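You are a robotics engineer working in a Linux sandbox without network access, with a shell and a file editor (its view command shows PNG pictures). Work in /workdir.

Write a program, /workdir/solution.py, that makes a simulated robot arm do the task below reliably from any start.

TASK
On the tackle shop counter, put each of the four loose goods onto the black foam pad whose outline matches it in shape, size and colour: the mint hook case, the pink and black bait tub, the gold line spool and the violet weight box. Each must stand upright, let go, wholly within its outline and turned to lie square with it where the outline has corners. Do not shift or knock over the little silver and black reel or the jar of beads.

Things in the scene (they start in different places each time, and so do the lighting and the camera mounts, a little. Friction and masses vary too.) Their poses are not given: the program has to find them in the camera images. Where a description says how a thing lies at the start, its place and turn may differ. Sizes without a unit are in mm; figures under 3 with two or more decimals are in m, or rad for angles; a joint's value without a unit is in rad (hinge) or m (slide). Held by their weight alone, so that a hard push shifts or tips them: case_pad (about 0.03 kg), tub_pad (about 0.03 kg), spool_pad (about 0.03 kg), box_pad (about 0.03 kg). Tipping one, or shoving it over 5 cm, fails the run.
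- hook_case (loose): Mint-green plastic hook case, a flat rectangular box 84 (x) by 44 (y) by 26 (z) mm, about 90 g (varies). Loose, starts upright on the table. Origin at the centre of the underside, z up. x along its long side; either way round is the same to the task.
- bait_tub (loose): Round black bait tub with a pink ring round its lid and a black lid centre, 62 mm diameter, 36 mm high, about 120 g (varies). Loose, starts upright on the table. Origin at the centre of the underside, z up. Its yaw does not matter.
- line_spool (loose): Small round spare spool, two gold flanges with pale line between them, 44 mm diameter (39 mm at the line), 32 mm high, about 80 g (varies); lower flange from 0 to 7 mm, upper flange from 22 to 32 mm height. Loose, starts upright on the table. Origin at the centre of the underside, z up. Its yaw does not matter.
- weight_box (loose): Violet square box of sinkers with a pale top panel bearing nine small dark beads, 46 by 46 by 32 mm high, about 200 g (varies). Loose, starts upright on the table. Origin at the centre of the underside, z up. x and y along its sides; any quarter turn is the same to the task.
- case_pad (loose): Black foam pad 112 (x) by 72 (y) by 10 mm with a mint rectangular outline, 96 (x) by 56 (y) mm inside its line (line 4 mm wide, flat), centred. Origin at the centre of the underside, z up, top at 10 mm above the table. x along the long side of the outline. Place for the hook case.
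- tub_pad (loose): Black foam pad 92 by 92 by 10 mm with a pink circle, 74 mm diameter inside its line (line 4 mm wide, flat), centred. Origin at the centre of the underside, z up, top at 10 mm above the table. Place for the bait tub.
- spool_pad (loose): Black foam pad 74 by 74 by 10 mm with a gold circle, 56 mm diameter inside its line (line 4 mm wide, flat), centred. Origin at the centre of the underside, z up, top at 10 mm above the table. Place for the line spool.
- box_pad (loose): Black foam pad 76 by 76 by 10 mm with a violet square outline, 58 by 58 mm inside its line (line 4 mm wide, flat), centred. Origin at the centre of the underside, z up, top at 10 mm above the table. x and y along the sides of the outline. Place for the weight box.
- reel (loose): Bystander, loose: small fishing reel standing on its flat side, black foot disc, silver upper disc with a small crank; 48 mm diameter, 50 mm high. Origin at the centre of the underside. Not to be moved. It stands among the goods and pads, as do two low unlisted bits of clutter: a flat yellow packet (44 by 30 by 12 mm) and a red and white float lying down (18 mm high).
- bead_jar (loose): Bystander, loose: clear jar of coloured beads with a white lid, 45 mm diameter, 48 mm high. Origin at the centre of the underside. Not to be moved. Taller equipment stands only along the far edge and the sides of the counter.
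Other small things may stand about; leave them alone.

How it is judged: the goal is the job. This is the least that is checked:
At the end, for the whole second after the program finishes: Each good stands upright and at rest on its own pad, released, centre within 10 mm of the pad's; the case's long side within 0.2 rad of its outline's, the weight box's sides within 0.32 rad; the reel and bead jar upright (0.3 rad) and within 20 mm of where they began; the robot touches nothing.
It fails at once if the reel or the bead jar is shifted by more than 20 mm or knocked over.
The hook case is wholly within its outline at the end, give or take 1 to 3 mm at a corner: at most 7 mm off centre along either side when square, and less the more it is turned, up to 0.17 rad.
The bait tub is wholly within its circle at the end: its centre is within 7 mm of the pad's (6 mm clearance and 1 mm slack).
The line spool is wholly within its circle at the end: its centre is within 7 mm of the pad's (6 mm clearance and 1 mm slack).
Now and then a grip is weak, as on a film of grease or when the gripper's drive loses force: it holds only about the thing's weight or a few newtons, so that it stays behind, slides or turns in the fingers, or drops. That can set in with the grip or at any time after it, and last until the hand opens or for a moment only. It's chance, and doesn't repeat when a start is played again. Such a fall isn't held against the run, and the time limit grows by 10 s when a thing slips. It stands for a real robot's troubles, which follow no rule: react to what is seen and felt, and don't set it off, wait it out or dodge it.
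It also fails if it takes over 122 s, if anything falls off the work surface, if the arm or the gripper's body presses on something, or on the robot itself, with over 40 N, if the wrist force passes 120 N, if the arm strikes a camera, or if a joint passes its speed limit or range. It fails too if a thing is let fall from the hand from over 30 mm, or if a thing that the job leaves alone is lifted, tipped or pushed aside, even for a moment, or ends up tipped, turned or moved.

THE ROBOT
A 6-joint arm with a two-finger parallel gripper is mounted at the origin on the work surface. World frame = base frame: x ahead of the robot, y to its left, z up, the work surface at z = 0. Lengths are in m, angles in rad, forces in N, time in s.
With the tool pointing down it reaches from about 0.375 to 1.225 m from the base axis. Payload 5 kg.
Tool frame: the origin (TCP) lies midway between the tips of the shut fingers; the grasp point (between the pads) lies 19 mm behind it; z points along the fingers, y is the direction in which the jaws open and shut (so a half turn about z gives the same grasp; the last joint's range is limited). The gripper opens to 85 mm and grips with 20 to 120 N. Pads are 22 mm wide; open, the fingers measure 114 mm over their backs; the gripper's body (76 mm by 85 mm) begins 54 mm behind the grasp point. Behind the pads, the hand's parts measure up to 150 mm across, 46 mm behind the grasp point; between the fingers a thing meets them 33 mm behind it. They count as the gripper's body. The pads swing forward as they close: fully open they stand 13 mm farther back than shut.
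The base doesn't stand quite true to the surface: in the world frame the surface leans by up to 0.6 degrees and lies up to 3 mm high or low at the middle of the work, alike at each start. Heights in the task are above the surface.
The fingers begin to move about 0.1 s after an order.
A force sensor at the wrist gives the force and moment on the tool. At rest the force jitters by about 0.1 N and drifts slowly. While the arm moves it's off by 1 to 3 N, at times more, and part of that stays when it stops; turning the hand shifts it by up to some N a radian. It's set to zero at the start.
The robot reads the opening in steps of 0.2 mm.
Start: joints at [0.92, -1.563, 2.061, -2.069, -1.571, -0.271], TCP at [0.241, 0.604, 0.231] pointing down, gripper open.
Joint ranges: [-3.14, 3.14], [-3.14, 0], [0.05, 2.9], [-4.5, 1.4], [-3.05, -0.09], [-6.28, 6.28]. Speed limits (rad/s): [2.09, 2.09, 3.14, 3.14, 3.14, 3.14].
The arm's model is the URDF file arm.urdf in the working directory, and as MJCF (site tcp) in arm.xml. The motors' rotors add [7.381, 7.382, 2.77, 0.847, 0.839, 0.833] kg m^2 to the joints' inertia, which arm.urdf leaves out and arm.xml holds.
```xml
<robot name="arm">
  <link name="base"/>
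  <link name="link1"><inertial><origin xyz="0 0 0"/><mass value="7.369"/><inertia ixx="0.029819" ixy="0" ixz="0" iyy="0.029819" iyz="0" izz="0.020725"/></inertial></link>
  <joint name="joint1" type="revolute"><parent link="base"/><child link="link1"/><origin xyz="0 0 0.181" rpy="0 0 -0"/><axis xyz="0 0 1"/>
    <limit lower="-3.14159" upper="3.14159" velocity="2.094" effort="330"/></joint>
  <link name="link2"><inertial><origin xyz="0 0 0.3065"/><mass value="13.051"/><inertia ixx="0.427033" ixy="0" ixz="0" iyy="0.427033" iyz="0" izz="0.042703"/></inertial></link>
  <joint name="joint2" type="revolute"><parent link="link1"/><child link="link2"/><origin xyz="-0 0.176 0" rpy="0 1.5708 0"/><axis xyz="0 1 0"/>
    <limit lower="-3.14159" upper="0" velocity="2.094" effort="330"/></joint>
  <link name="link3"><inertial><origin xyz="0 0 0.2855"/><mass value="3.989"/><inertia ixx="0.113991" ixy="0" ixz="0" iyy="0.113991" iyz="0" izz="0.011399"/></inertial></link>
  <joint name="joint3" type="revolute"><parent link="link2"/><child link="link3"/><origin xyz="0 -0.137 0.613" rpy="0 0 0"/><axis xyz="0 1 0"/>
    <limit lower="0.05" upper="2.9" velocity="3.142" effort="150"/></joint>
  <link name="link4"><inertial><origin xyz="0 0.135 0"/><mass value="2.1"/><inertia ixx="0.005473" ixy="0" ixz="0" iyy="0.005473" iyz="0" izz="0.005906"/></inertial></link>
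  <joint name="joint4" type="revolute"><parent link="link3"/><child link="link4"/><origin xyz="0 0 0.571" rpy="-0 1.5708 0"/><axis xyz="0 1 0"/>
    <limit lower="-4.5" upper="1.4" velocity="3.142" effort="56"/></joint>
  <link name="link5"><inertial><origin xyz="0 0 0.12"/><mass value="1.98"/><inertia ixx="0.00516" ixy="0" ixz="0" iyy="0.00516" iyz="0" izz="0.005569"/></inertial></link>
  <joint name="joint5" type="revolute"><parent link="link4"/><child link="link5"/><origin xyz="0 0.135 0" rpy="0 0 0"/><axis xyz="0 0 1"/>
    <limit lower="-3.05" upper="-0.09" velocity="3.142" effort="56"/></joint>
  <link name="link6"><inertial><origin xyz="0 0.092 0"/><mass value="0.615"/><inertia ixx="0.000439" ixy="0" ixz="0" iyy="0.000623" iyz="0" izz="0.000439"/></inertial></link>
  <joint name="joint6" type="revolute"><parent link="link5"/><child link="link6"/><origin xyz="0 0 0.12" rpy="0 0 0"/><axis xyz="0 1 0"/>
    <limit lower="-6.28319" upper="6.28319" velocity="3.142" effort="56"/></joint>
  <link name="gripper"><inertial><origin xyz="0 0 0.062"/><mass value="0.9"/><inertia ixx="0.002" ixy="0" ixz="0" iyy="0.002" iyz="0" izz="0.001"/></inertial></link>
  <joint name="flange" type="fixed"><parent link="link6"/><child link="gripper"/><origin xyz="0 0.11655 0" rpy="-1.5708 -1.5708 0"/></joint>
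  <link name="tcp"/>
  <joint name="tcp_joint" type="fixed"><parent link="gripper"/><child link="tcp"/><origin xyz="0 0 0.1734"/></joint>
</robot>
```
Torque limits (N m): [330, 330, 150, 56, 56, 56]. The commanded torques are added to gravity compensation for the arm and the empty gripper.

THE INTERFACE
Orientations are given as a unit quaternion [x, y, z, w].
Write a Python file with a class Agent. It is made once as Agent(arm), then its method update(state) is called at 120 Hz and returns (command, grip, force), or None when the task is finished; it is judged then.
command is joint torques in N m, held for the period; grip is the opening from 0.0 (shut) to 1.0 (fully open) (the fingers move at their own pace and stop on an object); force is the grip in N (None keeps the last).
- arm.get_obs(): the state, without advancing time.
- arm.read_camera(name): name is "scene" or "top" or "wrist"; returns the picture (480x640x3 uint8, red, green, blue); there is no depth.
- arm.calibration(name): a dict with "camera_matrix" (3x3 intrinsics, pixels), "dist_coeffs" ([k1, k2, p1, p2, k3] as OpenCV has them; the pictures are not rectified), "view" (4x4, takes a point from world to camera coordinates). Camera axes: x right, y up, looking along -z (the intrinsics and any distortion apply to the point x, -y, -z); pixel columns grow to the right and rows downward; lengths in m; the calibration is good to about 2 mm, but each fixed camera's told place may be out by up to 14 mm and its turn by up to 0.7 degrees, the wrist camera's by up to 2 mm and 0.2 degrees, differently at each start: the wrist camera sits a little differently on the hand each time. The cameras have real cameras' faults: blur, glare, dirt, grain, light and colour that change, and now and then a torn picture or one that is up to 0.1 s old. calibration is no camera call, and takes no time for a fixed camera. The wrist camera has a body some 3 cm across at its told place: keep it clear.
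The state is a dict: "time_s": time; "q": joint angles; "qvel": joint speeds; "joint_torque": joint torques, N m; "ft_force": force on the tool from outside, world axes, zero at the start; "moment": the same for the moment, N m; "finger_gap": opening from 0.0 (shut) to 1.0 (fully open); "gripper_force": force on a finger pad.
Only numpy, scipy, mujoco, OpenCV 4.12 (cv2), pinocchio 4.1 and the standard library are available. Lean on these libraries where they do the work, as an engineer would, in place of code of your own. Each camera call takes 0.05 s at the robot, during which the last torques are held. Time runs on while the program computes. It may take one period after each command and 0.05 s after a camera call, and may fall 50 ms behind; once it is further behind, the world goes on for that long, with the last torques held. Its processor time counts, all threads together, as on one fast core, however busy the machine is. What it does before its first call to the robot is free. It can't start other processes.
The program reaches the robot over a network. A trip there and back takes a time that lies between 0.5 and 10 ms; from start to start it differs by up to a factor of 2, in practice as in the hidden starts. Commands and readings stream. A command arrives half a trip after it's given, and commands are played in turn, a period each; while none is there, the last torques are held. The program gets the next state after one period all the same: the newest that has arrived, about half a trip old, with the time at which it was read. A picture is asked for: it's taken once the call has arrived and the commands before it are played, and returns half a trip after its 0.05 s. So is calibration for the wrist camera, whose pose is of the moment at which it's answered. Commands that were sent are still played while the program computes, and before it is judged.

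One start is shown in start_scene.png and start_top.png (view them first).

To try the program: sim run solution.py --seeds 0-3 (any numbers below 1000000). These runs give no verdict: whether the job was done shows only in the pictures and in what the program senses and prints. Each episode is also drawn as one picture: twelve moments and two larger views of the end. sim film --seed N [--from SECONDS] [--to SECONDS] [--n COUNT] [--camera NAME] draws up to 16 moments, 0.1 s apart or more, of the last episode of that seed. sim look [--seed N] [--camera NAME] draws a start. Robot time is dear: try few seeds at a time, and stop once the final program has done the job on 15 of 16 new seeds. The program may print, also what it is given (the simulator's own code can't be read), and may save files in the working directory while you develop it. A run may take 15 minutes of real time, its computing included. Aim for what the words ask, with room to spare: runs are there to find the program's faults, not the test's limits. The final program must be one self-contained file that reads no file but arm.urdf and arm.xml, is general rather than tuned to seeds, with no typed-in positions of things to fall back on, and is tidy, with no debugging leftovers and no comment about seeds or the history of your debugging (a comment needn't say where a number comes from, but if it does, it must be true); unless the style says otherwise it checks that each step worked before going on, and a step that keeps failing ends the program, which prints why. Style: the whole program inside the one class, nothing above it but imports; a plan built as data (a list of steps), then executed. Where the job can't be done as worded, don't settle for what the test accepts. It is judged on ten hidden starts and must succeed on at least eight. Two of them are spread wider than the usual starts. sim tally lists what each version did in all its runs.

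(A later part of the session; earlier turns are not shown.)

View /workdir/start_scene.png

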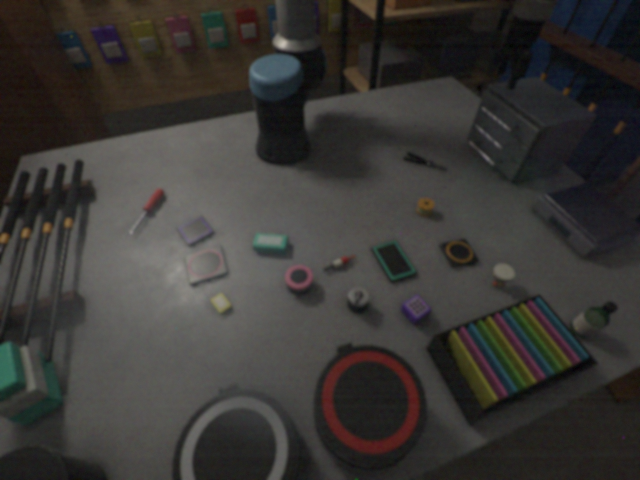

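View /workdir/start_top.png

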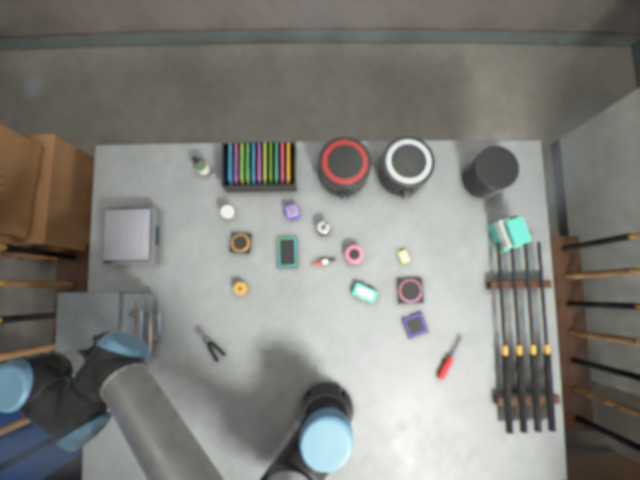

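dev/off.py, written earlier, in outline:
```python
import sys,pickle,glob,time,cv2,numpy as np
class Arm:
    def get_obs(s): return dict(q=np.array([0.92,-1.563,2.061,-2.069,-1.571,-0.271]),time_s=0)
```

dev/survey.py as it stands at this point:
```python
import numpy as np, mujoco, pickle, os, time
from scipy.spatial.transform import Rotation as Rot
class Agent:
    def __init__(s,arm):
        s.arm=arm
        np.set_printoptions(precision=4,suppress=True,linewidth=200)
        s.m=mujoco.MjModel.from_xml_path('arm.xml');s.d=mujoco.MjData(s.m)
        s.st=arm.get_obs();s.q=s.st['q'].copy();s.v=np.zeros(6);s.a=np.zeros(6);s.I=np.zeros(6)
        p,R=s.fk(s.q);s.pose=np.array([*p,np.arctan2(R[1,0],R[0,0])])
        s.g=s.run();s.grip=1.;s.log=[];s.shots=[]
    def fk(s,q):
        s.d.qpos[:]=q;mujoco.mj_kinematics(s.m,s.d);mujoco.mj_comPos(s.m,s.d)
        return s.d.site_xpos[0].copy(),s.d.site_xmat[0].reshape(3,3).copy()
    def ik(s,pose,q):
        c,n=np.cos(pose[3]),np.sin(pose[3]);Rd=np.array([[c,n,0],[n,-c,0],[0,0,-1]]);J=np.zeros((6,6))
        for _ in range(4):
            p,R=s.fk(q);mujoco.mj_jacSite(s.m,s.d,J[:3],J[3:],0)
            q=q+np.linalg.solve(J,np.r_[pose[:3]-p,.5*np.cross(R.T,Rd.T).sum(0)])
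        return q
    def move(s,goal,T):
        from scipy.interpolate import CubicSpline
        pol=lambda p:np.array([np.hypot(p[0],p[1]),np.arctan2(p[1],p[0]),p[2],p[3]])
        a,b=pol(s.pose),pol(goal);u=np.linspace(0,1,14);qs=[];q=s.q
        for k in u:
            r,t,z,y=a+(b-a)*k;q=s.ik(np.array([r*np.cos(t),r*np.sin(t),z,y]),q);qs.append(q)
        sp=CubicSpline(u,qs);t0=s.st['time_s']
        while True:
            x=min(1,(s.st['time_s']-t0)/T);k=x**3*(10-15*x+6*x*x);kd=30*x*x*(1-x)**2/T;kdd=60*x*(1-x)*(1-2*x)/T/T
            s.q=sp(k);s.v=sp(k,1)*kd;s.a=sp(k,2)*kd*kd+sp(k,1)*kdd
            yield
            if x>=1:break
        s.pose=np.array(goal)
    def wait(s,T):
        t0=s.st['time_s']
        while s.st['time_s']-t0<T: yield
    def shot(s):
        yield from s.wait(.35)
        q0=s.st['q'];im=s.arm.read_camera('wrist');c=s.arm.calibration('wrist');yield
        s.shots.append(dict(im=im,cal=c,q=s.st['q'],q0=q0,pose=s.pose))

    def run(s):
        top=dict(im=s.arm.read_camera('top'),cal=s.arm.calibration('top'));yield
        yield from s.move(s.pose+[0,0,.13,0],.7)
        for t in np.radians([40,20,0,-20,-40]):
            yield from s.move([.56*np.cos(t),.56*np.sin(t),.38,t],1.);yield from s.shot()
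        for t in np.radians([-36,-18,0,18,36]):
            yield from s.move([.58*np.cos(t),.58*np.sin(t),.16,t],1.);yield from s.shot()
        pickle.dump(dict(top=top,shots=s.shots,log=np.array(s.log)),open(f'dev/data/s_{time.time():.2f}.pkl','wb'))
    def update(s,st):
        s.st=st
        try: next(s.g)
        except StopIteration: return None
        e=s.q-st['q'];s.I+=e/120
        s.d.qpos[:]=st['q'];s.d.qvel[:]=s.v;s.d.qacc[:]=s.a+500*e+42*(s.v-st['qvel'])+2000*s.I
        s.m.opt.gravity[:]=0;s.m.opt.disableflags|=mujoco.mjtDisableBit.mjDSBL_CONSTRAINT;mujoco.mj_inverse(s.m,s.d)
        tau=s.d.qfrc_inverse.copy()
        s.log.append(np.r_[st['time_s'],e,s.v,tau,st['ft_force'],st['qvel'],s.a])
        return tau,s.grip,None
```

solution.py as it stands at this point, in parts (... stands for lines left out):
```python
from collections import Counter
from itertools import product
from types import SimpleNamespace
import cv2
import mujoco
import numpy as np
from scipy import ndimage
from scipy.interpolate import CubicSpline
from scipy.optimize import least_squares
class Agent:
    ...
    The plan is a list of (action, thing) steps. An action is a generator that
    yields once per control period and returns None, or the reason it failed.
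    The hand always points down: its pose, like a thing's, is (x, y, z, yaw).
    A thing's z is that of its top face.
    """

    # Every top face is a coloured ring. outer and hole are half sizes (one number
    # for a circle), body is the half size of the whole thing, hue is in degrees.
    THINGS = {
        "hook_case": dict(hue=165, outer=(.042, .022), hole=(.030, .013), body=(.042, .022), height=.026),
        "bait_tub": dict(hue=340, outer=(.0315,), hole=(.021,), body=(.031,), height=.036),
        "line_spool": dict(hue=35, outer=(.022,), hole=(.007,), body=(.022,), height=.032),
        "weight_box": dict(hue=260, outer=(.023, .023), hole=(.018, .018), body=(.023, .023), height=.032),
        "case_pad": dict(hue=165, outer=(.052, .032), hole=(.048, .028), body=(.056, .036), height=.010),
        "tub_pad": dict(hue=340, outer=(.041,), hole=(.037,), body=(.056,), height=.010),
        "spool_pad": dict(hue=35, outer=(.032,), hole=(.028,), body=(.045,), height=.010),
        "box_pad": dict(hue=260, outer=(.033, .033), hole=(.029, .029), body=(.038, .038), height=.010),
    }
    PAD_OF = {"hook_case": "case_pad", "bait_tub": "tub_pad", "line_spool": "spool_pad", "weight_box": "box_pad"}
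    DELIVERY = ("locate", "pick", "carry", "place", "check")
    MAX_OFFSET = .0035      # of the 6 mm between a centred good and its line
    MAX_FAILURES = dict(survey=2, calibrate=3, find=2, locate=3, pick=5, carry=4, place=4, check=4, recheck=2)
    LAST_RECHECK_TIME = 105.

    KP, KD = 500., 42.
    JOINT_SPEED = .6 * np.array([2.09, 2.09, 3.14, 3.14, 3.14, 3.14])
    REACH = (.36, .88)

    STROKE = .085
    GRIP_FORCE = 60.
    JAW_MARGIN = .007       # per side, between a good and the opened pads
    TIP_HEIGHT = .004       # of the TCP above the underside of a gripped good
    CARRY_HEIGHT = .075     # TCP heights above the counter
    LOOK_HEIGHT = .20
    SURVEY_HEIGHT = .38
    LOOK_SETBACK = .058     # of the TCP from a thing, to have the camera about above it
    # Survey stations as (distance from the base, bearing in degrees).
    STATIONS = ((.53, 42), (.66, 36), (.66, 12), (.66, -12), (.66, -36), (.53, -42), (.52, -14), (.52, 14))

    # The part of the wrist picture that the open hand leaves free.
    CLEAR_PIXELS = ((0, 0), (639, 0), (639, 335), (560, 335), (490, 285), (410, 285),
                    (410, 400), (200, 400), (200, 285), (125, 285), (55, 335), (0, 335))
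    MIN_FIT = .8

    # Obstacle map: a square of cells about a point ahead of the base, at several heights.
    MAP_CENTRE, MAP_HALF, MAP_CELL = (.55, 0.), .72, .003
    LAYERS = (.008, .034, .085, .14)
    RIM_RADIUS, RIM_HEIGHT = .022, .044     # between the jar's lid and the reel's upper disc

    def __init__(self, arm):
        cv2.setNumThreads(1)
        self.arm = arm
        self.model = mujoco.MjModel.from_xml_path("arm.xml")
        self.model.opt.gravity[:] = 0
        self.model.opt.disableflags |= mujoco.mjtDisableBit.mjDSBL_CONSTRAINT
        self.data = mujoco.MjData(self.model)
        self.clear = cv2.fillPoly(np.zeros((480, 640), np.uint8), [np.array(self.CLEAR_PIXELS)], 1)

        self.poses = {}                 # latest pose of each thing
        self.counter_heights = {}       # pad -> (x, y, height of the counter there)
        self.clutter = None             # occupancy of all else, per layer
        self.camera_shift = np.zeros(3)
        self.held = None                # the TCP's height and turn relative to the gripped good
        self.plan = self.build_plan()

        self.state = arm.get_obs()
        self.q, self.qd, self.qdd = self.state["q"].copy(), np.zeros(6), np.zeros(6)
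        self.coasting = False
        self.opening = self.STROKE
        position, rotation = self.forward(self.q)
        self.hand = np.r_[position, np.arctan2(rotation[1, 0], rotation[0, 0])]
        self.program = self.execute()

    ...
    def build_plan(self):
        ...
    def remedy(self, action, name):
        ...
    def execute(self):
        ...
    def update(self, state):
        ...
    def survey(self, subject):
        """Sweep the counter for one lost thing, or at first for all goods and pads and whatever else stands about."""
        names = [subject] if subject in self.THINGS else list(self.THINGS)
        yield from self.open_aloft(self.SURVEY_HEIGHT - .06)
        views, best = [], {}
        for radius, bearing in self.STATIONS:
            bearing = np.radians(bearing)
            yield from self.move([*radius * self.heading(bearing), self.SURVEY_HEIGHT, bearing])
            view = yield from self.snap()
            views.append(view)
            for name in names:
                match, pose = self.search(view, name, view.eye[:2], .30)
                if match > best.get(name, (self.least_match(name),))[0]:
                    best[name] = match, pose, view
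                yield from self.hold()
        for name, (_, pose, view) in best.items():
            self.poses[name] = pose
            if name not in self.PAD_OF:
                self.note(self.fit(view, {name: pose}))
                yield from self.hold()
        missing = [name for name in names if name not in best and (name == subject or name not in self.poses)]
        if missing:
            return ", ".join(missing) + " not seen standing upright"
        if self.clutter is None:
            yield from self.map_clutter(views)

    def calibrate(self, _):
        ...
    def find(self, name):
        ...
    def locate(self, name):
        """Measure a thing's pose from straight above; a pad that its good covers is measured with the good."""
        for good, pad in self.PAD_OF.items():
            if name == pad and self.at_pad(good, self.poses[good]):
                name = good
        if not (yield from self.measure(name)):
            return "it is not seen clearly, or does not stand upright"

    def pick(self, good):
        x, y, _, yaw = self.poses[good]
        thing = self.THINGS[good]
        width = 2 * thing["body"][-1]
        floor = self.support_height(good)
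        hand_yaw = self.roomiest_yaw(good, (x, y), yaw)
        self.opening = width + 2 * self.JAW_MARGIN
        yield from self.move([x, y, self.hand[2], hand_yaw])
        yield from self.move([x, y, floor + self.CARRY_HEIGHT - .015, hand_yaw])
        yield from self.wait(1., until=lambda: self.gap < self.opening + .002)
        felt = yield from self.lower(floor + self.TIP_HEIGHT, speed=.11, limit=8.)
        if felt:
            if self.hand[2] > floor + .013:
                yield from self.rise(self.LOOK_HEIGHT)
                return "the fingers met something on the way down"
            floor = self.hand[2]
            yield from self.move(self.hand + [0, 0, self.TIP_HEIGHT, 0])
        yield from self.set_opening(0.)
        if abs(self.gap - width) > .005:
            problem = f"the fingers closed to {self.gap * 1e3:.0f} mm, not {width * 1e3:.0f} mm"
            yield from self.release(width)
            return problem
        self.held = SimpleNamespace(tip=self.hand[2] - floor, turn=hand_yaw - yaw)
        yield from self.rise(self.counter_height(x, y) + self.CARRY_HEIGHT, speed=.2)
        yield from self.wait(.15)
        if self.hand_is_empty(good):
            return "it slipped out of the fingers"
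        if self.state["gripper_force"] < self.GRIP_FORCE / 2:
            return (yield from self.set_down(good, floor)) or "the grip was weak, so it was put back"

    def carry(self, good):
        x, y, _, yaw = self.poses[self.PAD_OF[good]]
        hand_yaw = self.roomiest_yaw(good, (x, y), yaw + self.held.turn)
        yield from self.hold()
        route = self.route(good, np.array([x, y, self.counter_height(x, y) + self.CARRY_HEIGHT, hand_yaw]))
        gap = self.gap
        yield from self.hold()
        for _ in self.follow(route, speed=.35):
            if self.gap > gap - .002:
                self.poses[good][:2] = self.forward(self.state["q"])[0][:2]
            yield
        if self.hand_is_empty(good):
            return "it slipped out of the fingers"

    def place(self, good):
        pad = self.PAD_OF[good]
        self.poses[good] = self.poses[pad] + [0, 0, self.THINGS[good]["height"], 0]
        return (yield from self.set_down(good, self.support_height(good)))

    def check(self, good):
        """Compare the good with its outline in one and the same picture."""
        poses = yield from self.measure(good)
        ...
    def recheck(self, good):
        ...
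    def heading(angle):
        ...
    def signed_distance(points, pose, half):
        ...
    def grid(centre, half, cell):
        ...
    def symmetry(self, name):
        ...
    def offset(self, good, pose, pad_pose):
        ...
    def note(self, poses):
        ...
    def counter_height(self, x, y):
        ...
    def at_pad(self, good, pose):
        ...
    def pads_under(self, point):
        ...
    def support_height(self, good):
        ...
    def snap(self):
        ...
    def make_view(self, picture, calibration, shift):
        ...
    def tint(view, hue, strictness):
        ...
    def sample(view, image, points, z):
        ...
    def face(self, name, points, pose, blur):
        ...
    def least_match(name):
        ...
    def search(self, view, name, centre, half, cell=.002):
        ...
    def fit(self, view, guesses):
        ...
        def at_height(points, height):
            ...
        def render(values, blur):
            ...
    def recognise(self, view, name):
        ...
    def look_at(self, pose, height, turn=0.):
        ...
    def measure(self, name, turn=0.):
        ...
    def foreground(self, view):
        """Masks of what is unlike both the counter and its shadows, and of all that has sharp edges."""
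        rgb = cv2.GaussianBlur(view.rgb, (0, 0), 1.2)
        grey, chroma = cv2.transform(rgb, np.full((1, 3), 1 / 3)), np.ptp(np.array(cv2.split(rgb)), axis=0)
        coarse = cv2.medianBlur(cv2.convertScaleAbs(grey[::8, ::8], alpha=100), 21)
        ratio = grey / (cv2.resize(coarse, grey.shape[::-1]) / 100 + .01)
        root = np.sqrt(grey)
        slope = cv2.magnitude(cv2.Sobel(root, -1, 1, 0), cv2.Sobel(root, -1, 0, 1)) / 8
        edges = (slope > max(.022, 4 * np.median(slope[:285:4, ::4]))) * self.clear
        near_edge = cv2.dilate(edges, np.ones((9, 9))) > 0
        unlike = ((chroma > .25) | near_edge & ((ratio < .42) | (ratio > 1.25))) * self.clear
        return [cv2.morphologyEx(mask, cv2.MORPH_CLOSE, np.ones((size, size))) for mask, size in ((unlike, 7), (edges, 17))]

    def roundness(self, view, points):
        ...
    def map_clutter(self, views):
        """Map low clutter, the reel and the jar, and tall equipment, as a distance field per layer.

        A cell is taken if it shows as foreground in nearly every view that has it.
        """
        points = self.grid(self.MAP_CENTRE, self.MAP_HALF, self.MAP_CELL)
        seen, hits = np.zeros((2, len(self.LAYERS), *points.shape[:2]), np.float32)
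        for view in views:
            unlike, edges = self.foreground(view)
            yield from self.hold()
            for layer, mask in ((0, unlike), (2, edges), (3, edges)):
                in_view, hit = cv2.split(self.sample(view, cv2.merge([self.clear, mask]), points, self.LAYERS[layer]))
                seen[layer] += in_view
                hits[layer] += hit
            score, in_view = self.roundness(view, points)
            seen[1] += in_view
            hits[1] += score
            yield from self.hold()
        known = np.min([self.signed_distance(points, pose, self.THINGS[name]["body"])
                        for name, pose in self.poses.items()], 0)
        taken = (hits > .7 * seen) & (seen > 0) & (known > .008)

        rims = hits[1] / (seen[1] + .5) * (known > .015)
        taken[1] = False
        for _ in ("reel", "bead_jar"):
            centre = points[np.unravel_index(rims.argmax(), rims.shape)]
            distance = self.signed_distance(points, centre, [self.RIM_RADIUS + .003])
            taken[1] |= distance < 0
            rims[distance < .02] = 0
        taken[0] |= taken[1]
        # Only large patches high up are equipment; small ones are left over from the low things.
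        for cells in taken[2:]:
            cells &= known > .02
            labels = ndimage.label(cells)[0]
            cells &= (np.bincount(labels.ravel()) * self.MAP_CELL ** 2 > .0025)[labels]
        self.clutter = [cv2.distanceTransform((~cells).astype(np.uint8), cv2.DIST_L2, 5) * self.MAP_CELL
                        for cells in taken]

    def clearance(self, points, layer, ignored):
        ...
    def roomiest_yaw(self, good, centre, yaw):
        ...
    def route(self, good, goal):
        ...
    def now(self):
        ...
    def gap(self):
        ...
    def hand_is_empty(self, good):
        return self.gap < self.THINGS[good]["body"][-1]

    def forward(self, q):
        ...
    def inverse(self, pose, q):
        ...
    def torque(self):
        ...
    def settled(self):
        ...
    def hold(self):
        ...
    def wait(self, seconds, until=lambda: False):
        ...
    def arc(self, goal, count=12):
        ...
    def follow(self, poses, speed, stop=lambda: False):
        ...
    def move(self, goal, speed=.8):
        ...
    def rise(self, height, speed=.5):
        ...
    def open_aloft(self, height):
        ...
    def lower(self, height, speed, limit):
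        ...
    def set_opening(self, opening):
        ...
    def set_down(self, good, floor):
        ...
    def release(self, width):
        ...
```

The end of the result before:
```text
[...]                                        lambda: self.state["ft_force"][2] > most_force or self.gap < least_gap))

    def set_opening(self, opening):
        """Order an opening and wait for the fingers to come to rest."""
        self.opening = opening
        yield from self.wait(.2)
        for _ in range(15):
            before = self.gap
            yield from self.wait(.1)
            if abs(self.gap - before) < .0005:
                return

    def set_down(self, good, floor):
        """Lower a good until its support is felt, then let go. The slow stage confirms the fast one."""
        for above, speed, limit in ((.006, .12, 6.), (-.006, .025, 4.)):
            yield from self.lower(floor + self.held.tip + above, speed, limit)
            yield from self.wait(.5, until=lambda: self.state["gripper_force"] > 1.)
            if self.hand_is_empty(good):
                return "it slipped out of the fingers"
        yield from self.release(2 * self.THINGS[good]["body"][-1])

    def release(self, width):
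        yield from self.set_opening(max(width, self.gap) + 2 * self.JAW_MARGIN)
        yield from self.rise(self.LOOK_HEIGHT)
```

```bash
cd /workdir; cat > dev/off5.py <<'E'
import sys;sys.path.insert(0,'dev');sys.path.insert(0,'.')
import numpy as np,pickle,cv2
from off import Arm
src=open('solution.py').read().replace('for _ in ("reel", "bead_jar"):','for _ in range(4):').replace("            distance = self.signed_distance(points, centre, [self.RIM","            Q.append([round(float(x),2) for x in (rims.max(),*centre)])\n            distance = self.signed_distance(points, centre, [self.RIM")
Q=[];exec(src)
for f in sys.argv[1:]:
  D=pickle.load(open(f,'rb'));A=Agent(Arm());A.poses=D['poses'];A.hold=lambda:iter(());Q.clear()
  list(A.map_clutter([A.make_view(p[2],p[3],p[4]) for p in D['pics'][:8]]));print(Q)
E
OMP_NUM_THREADS=1 python dev/off5.py dev/data/r_*
```

```text
[[0.76, 0.64, 0.01], [0.52, 0.53, 0.22], [0.3, 0.42, -0.6], [0.26, 0.45, -0.65]]
[[0.79, 0.59, 0.29], [0.61, 0.67, 0.04], [0.35, 0.42, -0.6], [0.32, 0.51, -0.23]]
[[0.59, 0.71, 0.01], [0.58, 0.56, -0.21], [0.42, 0.42, -0.6], [0.36, 0.42, -0.65]]
[[0.79, 0.64, 0.03], [0.64, 0.61, 0.31], [0.31, 0.43, -0.6], [0.26, 0.57, -0.28]]
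[[0.73, 0.65, -0.01], [0.61, 0.57, -0.25], [0.36, 0.42, -0.6], [0.27, 0.33, -0.35]]
[[0.75, 0.66, -0.01], [0.61, 0.6, 0.3], [0.35, 0.43, -0.6], [0.27, 0.38, -0.65]]
[[0.7, 0.7, 0.0], [0.62, 0.58, -0.24], [0.37, 0.43, -0.6], [0.29, 0.5, -0.64]]
[[0.63, 0.67, -0.01], [0.63, 0.57, -0.25], [0.3, 0.42, -0.6], [0.3, 0.42, -0.65]]
[[0.73, 0.74, 0.03], [0.52, 0.65, 0.39], [0.37, 0.43, -0.6], [0.3, 0.54, 0.57]]
[[0.78, 0.65, -0.01], [0.59, 0.66, -0.29], [0.31, 0.42, -0.6], [0.26, 0.29, -0.1]]
[[0.77, 0.59, 0.22], [0.64, 0.51, -0.26], [0.3, 0.43, -0.65], [0.26, 0.43, -0.6]]
[[0.64, 0.51, -0.23], [0.59, 0.6, 0.3], [0.3, 0.46, -0.72], [0.27, 0.42, -0.6]]
[[0.63, 0.52, 0.22], [0.6, 0.58, -0.24], [0.37, 0.43, -0.6], [0.31, 0.43, -0.66]]
[[0.74, 0.56, -0.21], [0.64, 0.47, 0.22], [0.33, 0.43, -0.6], [0.26, 0.47, -0.72]]
[[0.73, 0.63, -0.02], [0.51, 0.53, 0.26], [0.35, 0.43, -0.6], [0.26, 0.42, -0.66]]
```

```bash
cd /workdir; cat > dev/ed9.py <<'E'
s=open('solution.py').read()
def between(a,b,new):
    global s
    i=s.index(a);j=s.index(b,i);s=s[:i]+new+s[j:]
def rep(a,b):
    global s
    assert a in s,a
    s=s.replace(a,b)
between('        for _ in ("reel", "bead_jar"):','        taken[0] |= taken[1]','''        found = 0
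        while rims.max() > self.MIN_RIM and found < 4:
            centre = points[np.unravel_index(rims.argmax(), rims.shape)]
            distance = self.signed_distance(points, centre, [self.RIM_RADIUS + .003])
            taken[1] |= distance < 0
            rims[distance < .02] = 0
            found += 1
        if found < 2:
            return "the reel and the bead jar are not both seen"
''')
rep("            yield from self.map_clutter(views)","            return (yield from self.map_clutter(views))")
rep("    MIN_FIT = .8\n","    MIN_FIT = .8            # correlation of a fitted ring with the picture\n    MIN_RIM = .38           # share of a round rim that has to show\n")
rep('''        return self.gap < self.THINGS[good]["body"][-1]
''','''        return self.gap < self.THINGS[good]["body"][-1] and self.state["gripper_force"] < 1.
''')
between('''        for good, pad in self.PAD_OF.items():
            if name == pad''','        if not (yield from self.measure(name))','''        for good, pad in self.PAD_OF.items():
            if name == pad and self.at_pad(good, self.poses[good]) and pad in (yield from self.measure(good)):
                return None
''')
rep("self.clutter = None             # occupancy of all else, per layer","self.clutter = None             # distance to all else, per layer")
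rep("# for a circle), body is the half size of the whole thing, hue is in degrees.","# for a circle), body is the half size of the whole thing, hue is in degrees. A pad\n    # with a round line does not show its turn, so its body is taken to be a circle.")
rep('''        return [cv2.morphologyEx(mask, cv2.MORPH_CLOSE, np.ones((size, size))) for mask, size in ((unlike, 7), (edges, 17))]''','''        return (cv2.morphologyEx(unlike, cv2.MORPH_CLOSE, np.ones((7, 7))),
                cv2.morphologyEx(edges, cv2.MORPH_CLOSE, np.ones((17, 17))))''')
rep('''    def pick(self, good):
''','''    def pick(self, good):
        """Grip a good low down, lift it, and make sure that it is held firmly."""
''')
rep('''    def carry(self, good):
''','''    def carry(self, good):
        """Bring a good over its pad, keeping track of where it was last held."""
''')
rep('''    def place(self, good):
''','''    def place(self, good):
        """Set a good down on its pad."""
''')
rep("    LAST_RECHECK_TIME = 105.\n","    LAST_RECHECK_TIME = 105.    # s; later there is no time left to put a good right\n")
open('solution.py','w').write(s)
E
python dev/ed9.py; awk 'length>120' solution.py; python -c "import ast;ast.parse(open('solution.py').read())"; time sim run solution.py --seeds 100-107 | grep -v drawn
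```

```text
seed 100: ran (80.14 s, 0.15 s of it while the program computed)
  peaks (forces smoothed over 0.04 s; joint_speed as a share of its limit): {'wrist_N': 13.69, 'joint_speed': 0.6}
  printed:
    32.0 s: hook_case is on its pad, within 0.6 mm
    46.5 s: bait_tub is on its pad, within 0.7 mm
    63.1 s: line_spool is on its pad, within 0.3 mm
    74.1 s: weight_box is on its pad, within 0.7 mm
    75.6 s: hook_case is on its pad, within 0.5 mm
    77.0 s: bait_tub is on its pad, within 1.0 mm
    78.8 s: line_spool is on its pad, within 0.3 mm
    78.8 s: all four goods are on their pads.
seed 101: ran (91.47 s, 0.16 s of it while the program computed)
  peaks (forces smoothed over 0.04 s; joint_speed as a share of its limit): {'wrist_N': 16.26, 'joint_speed': 0.6}
  printed:
    29.5 s: hook_case is on its pad, within 0.5 mm
    37.6 s: pick bait_tub failed: it slipped out of the fingers
    48.9 s: bait_tub is on its pad, within 0.5 mm
    62.4 s: line_spool is on its pad, within 0.5 mm
    69.4 s: pick weight_box failed: it slipped out of the fingers
    82.2 s: weight_box is on its pad, within 0.5 mm
    84.9 s: hook_case is on its pad, within 0.5 mm
    88.1 s: bait_tub is on its pad, within 0.5 mm
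    90.2 s: line_spool is on its pad, within 0.5 mm
    90.2 s: all four goods are on their pads.
seed 102: ran (72.98 s, 0.17 s of it while the program computed)
  peaks (forces smoothed over 0.04 s; joint_speed as a share of its limit): {'wrist_N': 12.98, 'joint_speed': 0.6}
  printed:
    28.0 s: hook_case is on its pad, within 0.4 mm
    39.1 s: bait_tub is on its pad, within 0.3 mm
    53.7 s: line_spool is on its pad, within 0.6 mm
    67.8 s: weight_box is on its pad, within 0.1 mm
    69.0 s: hook_case is on its pad, within 0.3 mm
    70.3 s: bait_tub is on its pad, within 0.3 mm
    71.7 s: line_spool is on its pad, within 0.5 mm
    71.7 s: all four goods are on their pads.
seed 103: ran (75.04 s, 0.11 s of it while the program computed)
  peaks (forces smoothed over 0.04 s; joint_speed as a share of its limit): {'wrist_N': 11.99, 'joint_speed': 0.6}
  printed:
    31.9 s: hook_case is on its pad, within 1.0 mm
    43.4 s: bait_tub is on its pad, within 0.3 mm
    55.8 s: line_spool is on its pad, within 0.6 mm
    67.9 s: weight_box is on its pad, within 1.0 mm
    70.7 s: hook_case is on its pad, within 1.0 mm
    72.1 s: bait_tub is on its pad, within 0.3 mm
    73.7 s: line_spool is on its pad, within 0.6 mm
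    73.7 s: all four goods are on their pads.
seed 104: ran (76.89 s, 0.22 s of it while the program computed)
  peaks (forces smoothed over 0.04 s; joint_speed as a share of its limit): {'wrist_N': 13.13, 'joint_speed': 0.6}
  printed:
    28.1 s: hook_case is on its pad, within 0.5 mm
    41.7 s: bait_tub is on its pad, within 0.5 mm
    56.5 s: line_spool is on its pad, within 0.1 mm
    71.5 s: weight_box is on its pad, within 0.2 mm
    72.9 s: hook_case is on its pad, within 0.5 mm
    74.3 s: bait_tub is on its pad, within 0.5 mm
    75.6 s: line_spool is on its pad, within 0.1 mm
    75.6 s: all four goods are on their pads.
seed 105: ran (84.53 s, 0.26 s of it while the program computed)
  peaks (forces smoothed over 0.04 s; joint_speed as a share of its limit): {'wrist_N': 13.4, 'joint_speed': 0.6}
  printed:
    29.5 s: hook_case is on its pad, within 0.3 mm
    51.0 s: bait_tub is on its pad, within 0.1 mm
    63.8 s: line_spool is on its pad, within 0.2 mm
    76.0 s: weight_box is on its pad, within 0.6 mm
    77.8 s: hook_case is on its pad, within 0.3 mm
    80.3 s: bait_tub is on its pad, within 0.1 mm
    83.2 s: line_spool is on its pad, within 0.2 mm
    83.2 s: all four goods are on their pads.
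seed 106: ran (79.28 s, 0.32 s of it while the program computed)
  peaks (forces smoothed over 0.04 s; joint_speed as a share of its limit): {'wrist_N': 12.34, 'joint_speed': 0.6}
  printed:
    28.9 s: hook_case is on its pad, within 0.9 mm
    44.1 s: bait_tub is on its pad, within 0.7 mm
    60.6 s: line_spool is on its pad, within 0.8 mm
    72.2 s: weight_box is on its pad, within 0.7 mm
    74.3 s: hook_case is on its pad, within 0.9 mm
    75.7 s: bait_tub is on its pad, within 0.7 mm
    78.0 s: line_spool is on its pad, within 0.8 mm
    78.0 s: all four goods are on their pads.
seed 107: ran (77.8 s, 0.2 s of it while the program computed)
  peaks (forces smoothed over 0.04 s; joint_speed as a share of its limit): {'wrist_N': 13.87, 'joint_speed': 0.6}
  printed:
    28.7 s: hook_case is on its pad, within 0.6 mm
    43.1 s: bait_tub is on its pad, within 0.1 mm
    55.2 s: line_spool is on its pad, within 0.4 mm
    70.4 s: weight_box is on its pad, within 0.4 mm
    72.1 s: hook_case is on its pad, within 0.6 mm
    74.0 s: bait_tub is on its pad, within 0.1 mm
    76.5 s: line_spool is on its pad, within 0.4 mm
    76.5 s: all four goods are on their pads.
8 run

real	12m51.040s
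user	0m0.073s
sys	0m0.026s
```

```bash
cd /workdir; sim run solution.py --seeds 108-115 | grep -v drawn | grep -v "is on its pad, within 0\.[0-9] mm"; sim tally; python - <<'E'
import cv2,glob,numpy as np
o=[]
for s in range(100,116):
    im=cv2.imread(glob.glob(f'pics/film_*_{s}.png')[0])[675:,600:][130:320,130:490];im=cv2.resize(im,None,fx=1.75,fy=1.75,interpolation=cv2.INTER_CUBIC);cv2.putText(im,str(s),(5,25),0,.8,(0,255,255),2);o.append(im)
o+=[im*0]*2
cv2.imwrite('dev/m.png',np.vstack([np.hstack(o[i:i+3]) for i in range(0,18,3)]))
o=[cv2.imread(glob.glob(f'pics/film_*_{s}.png')[0])[675:1000,60:540] for s in range(100,116)]
cv2.imwrite('dev/f.png',np.vstack([np.hstack(o[i:i+4]) for i in range(0,16,4)]))
E
```

View /workdir/dev/m.png

View /workdir/dev/f.png

```text
seed 108: ran (81.58 s, 0.15 s of it while the program computed)
  peaks (forces smoothed over 0.04 s; joint_speed as a share of its limit): {'wrist_N': 12.79, 'joint_speed': 0.6}
  printed:
    80.3 s: all four goods are on their pads.
seed 109: ran (77.33 s, 0.34 s of it while the program computed)
  peaks (forces smoothed over 0.04 s; joint_speed as a share of its limit): {'wrist_N': 13.35, 'joint_speed': 0.6}
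  printed:
    76.0 s: all four goods are on their pads.
seed 110: ran (84.0 s, 0.35 s of it while the program computed)
  peaks (forces smoothed over 0.04 s; joint_speed as a share of its limit): {'wrist_N': 14.32, 'joint_speed': 0.6}
  printed:
    82.7 s: all four goods are on their pads.
seed 111: ran (78.92 s, 0.22 s of it while the program computed)
  peaks (forces smoothed over 0.04 s; joint_speed as a share of its limit): {'wrist_N': 14.57, 'joint_speed': 0.6}
  printed:
    34.9 s: hook_case is on its pad, within 1.2 mm
    73.0 s: weight_box is on its pad, within 1.4 mm
    74.6 s: hook_case is on its pad, within 1.1 mm
    77.6 s: all four goods are on their pads.
seed 112: ran (92.1 s, 0.53 s of it while the program computed)
  peaks (forces smoothed over 0.04 s; joint_speed as a share of its limit): {'wrist_N': 16.94, 'joint_speed': 0.6}
  printed:
    28.0 s: pick hook_case failed: the grip was weak, so it was put back
    90.8 s: all four goods are on their pads.
seed 113: ran (72.63 s, 0.41 s of it while the program computed)
  peaks (forces smoothed over 0.04 s; joint_speed as a share of its limit): {'wrist_N': 12.65, 'joint_speed': 0.6}
  printed:
    71.3 s: all four goods are on their pads.
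seed 114: ran (73.92 s, 0.44 s of it while the program computed)
  peaks (forces smoothed over 0.04 s; joint_speed as a share of its limit): {'wrist_N': 13.94, 'joint_speed': 0.6}
  printed:
    72.6 s: all four goods are on their pads.
seed 115: ran (85.43 s, 0.61 s of it while the program computed)
  peaks (forces smoothed over 0.04 s; joint_speed as a share of its limit): {'wrist_N': 13.81, 'joint_speed': 0.6}
  printed:
    35.3 s: pick bait_tub failed: it slipped out of the fingers
    84.1 s: all four goods are on their pads.
8 run
version 1, dev/probe.py: 1 runs, on seeds 0; peak wrist force 0 N, highest fall 0 mm, largest shift of a thing to be left alone 0 mm
version 2, dev/survey.py: 1 runs, on seeds 8; peak wrist force 4 N, highest fall 0 mm, largest shift of a thing to be left alone 0 mm
version 3, dev/survey.py: 5 runs, on seeds 5-6,9,11,13; peak wrist force 4 N, highest fall 0 mm, largest shift of a thing to be left alone 0 mm
version 4, dev/logged.py: 1 runs, on seeds 11; peak wrist force 13 N, highest fall 0 mm, largest shift of a thing to be left alone 0 mm
version 5, dev/logged.py: 4 runs, on seeds 0-3; peak wrist force 16 N, highest fall 38 mm, largest shift of a thing to be left alone 0 mm
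version 6, dev/logged.py: 8 runs, on seeds 22-24,35,38,48,57,60; peak wrist force 25 N, highest fall 0 mm, largest shift of a thing to be left alone 0 mm
version 7, dev/logged.py: 1 runs, on seeds 24; peak wrist force 17 N, highest fall 0 mm, largest shift of a thing to be left alone 0 mm
version 8, dev/drops.py: 3 runs, on seeds 70-72; peak wrist force 20 N, highest fall 45 mm, largest shift of a thing to be left alone 0 mm
version 9, solution.py as it stands: 16 runs, on seeds 100-115; peak wrist force 17 N, highest fall 0 mm, largest shift of a thing to be left alone 0 mm
```

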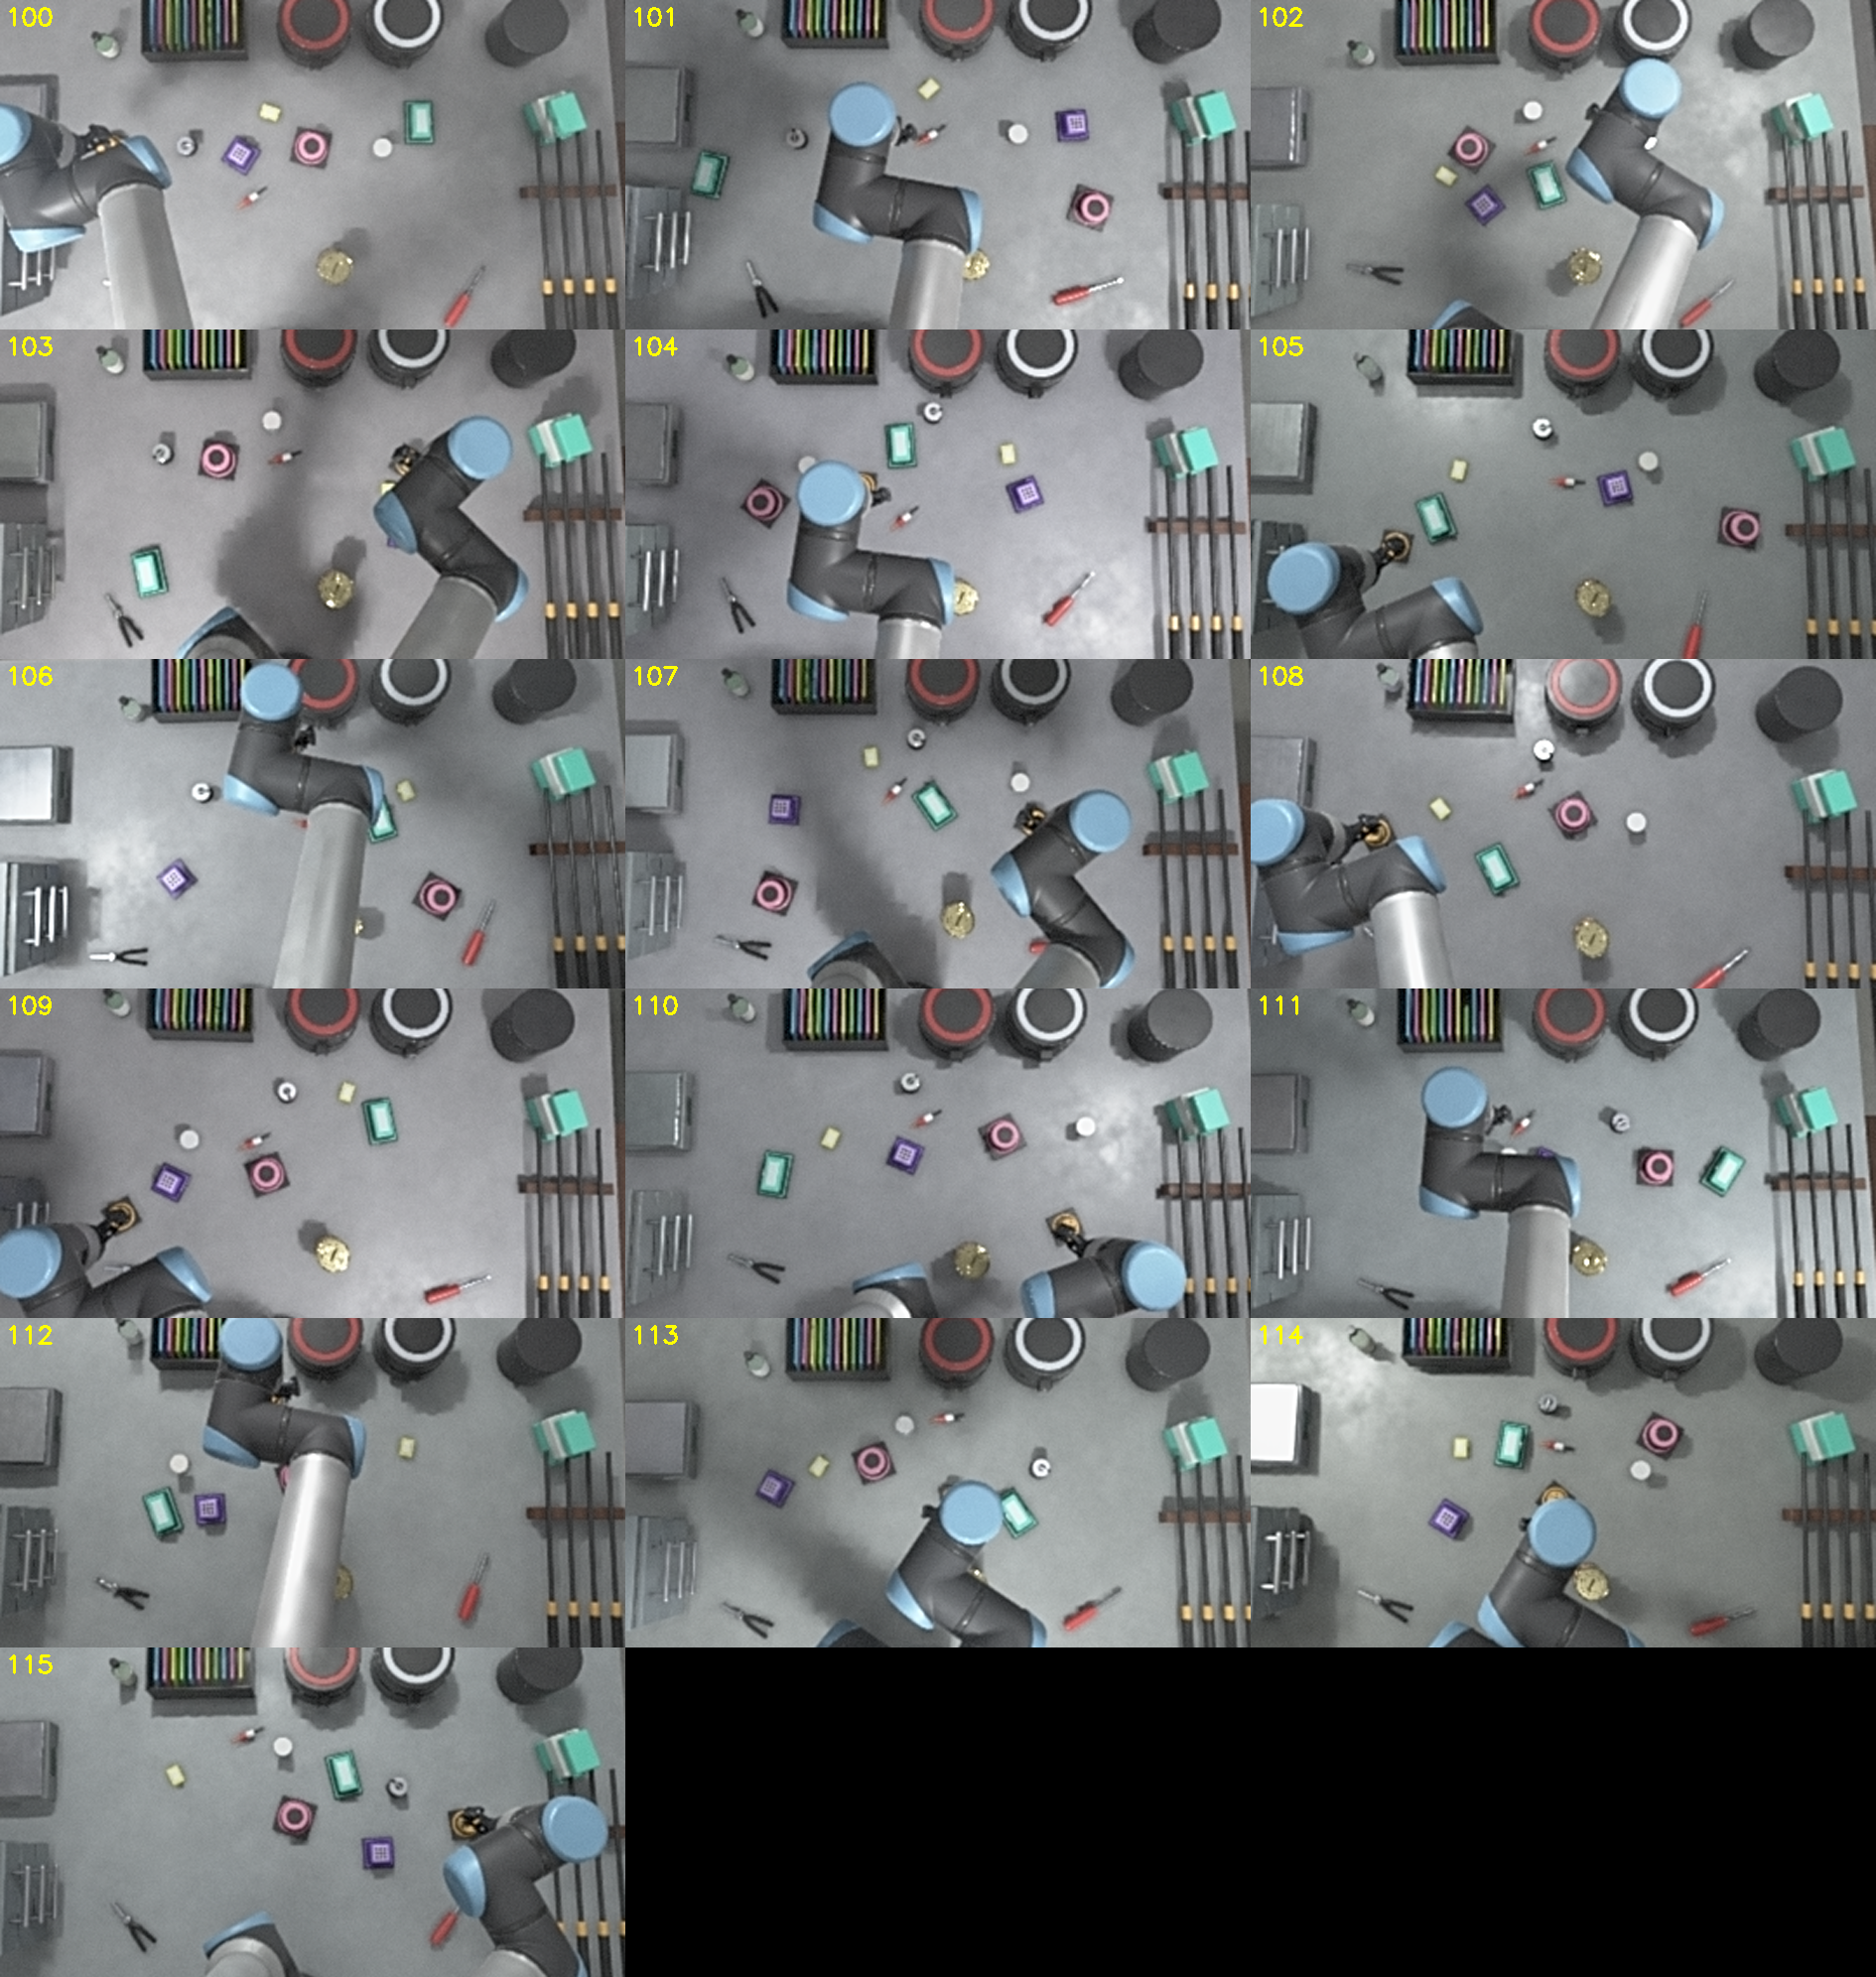

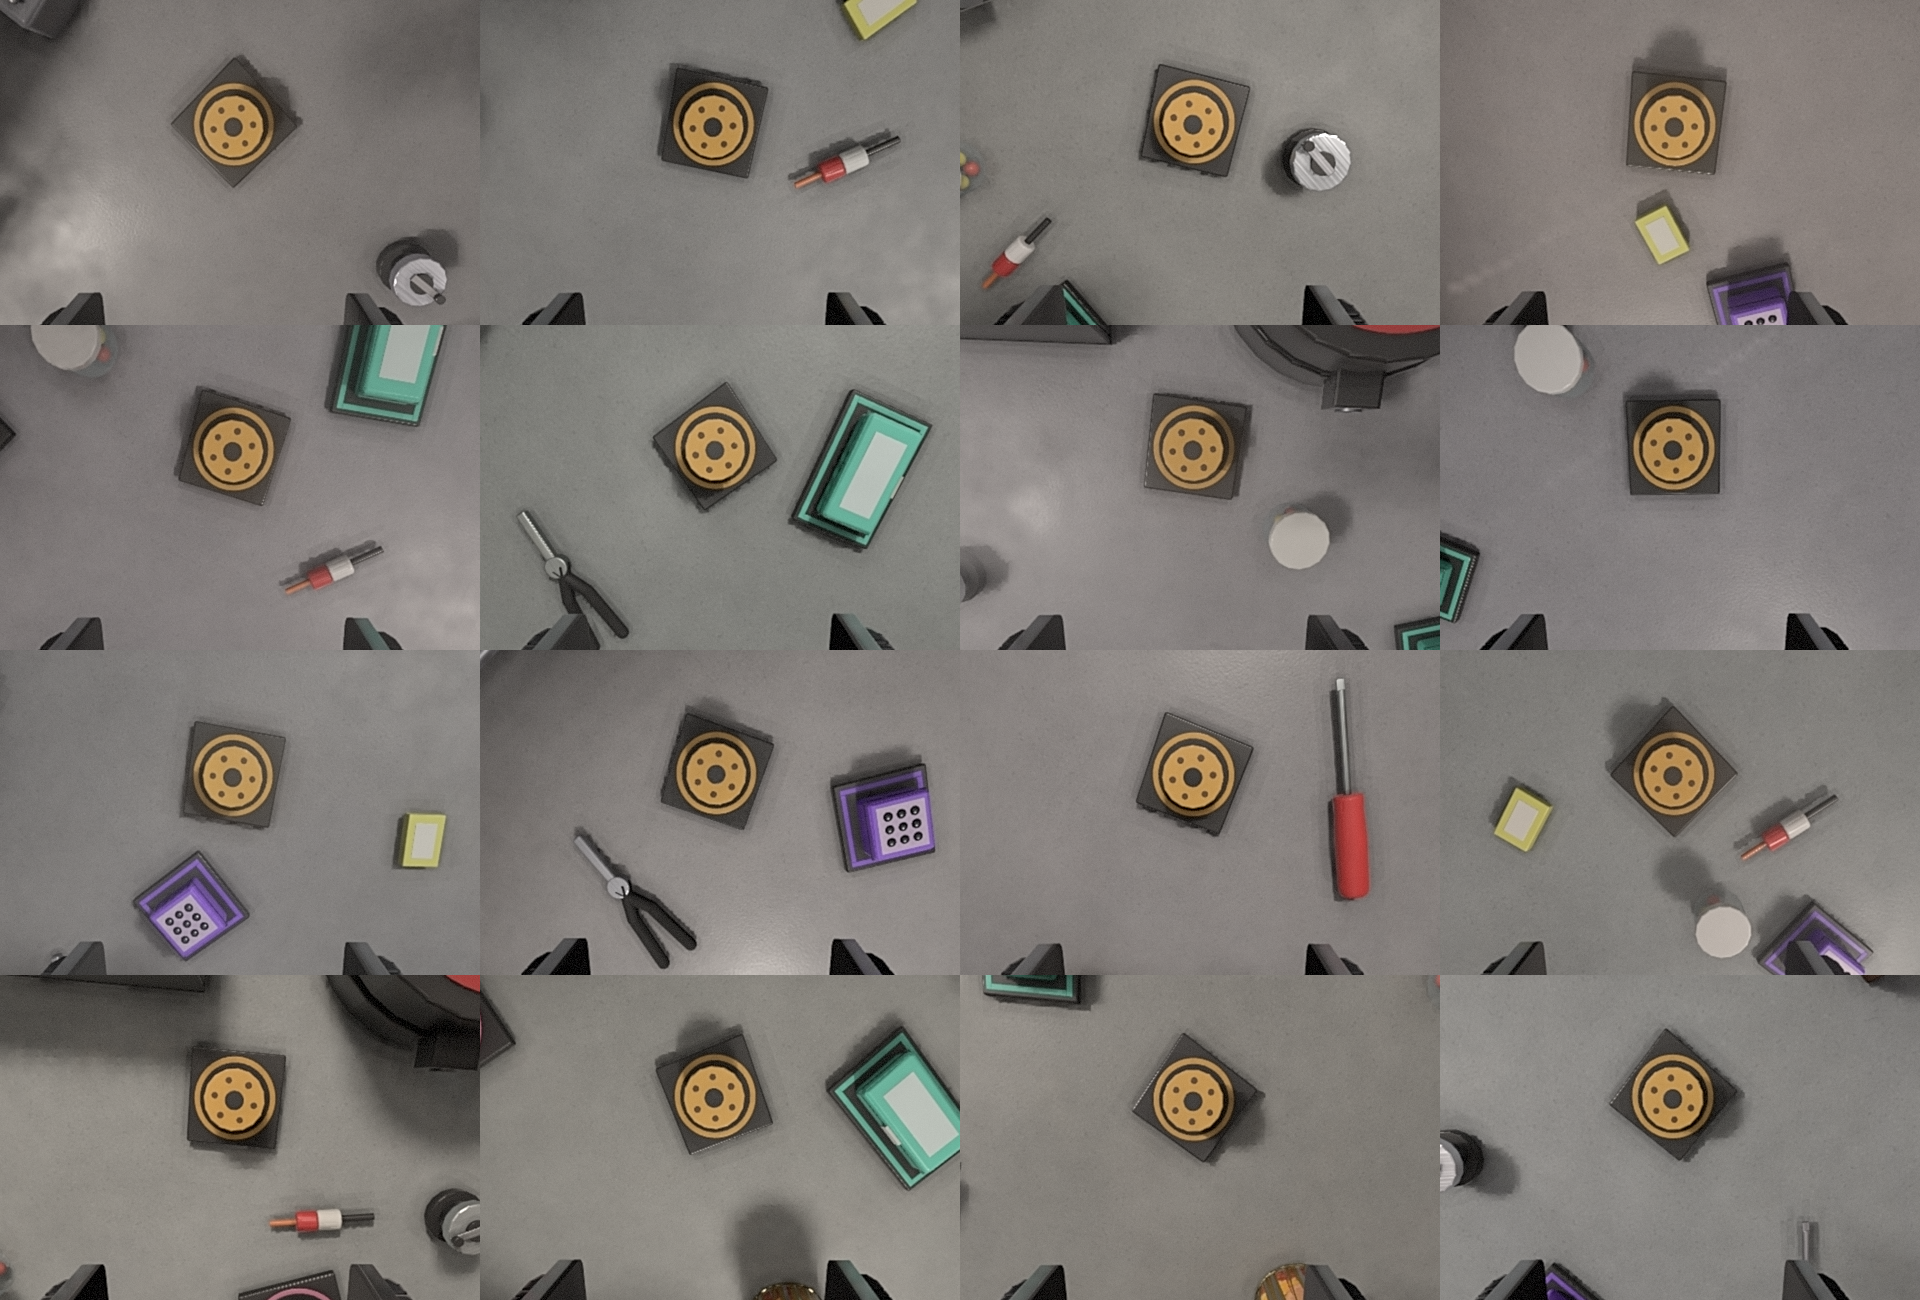

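```bash
cd /workdir; python - <<'E'
import sys;sys.path.insert(0,'dev')
from off import *
def run(g):
    try:
        while True: next(g)
    except StopIteration as e: return e.value
D=pickle.load(open('dev/data/r_1799228058.89.pkl','rb'));A=Agent(Arm());A.poses=D['poses'];A.hold=lambda:iter(())
t,cur,im,c,sh=D['pics'][30]
print('upright',list(run(A.recognise(A.make_view(im,c,sh),'line_spool'))))
b=im.copy();cv2.circle(b,(307,130),27,tuple(int(x) for x in im[130,320]),-1)
print('plain underside',list(run(A.recognise(A.make_view(b,c,sh),'line_spool'))))
print(A.remedy('carry','line_spool'))
E
head -12 solution.py; grep -n -i "seed\|debug\|open(" solution.py; sim tally | tail -1
```

```text
upright ['line_spool']
plain underside []
[('locate', 'line_spool'), ('locate', 'spool_pad'), ('pick', 'line_spool'), ('carry', 'line_spool')]
from collections import Counter
from itertools import product
from types import SimpleNamespace

import cv2
import mujoco
import numpy as np
from scipy import ndimage
from scipy.interpolate import CubicSpline
from scipy.optimize import least_squares


version 9, solution.py as it stands: 16 runs, on seeds 100-115; peak wrist force 17 N, highest fall 0 mm, largest shift of a thing to be left alone 0 mm
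```

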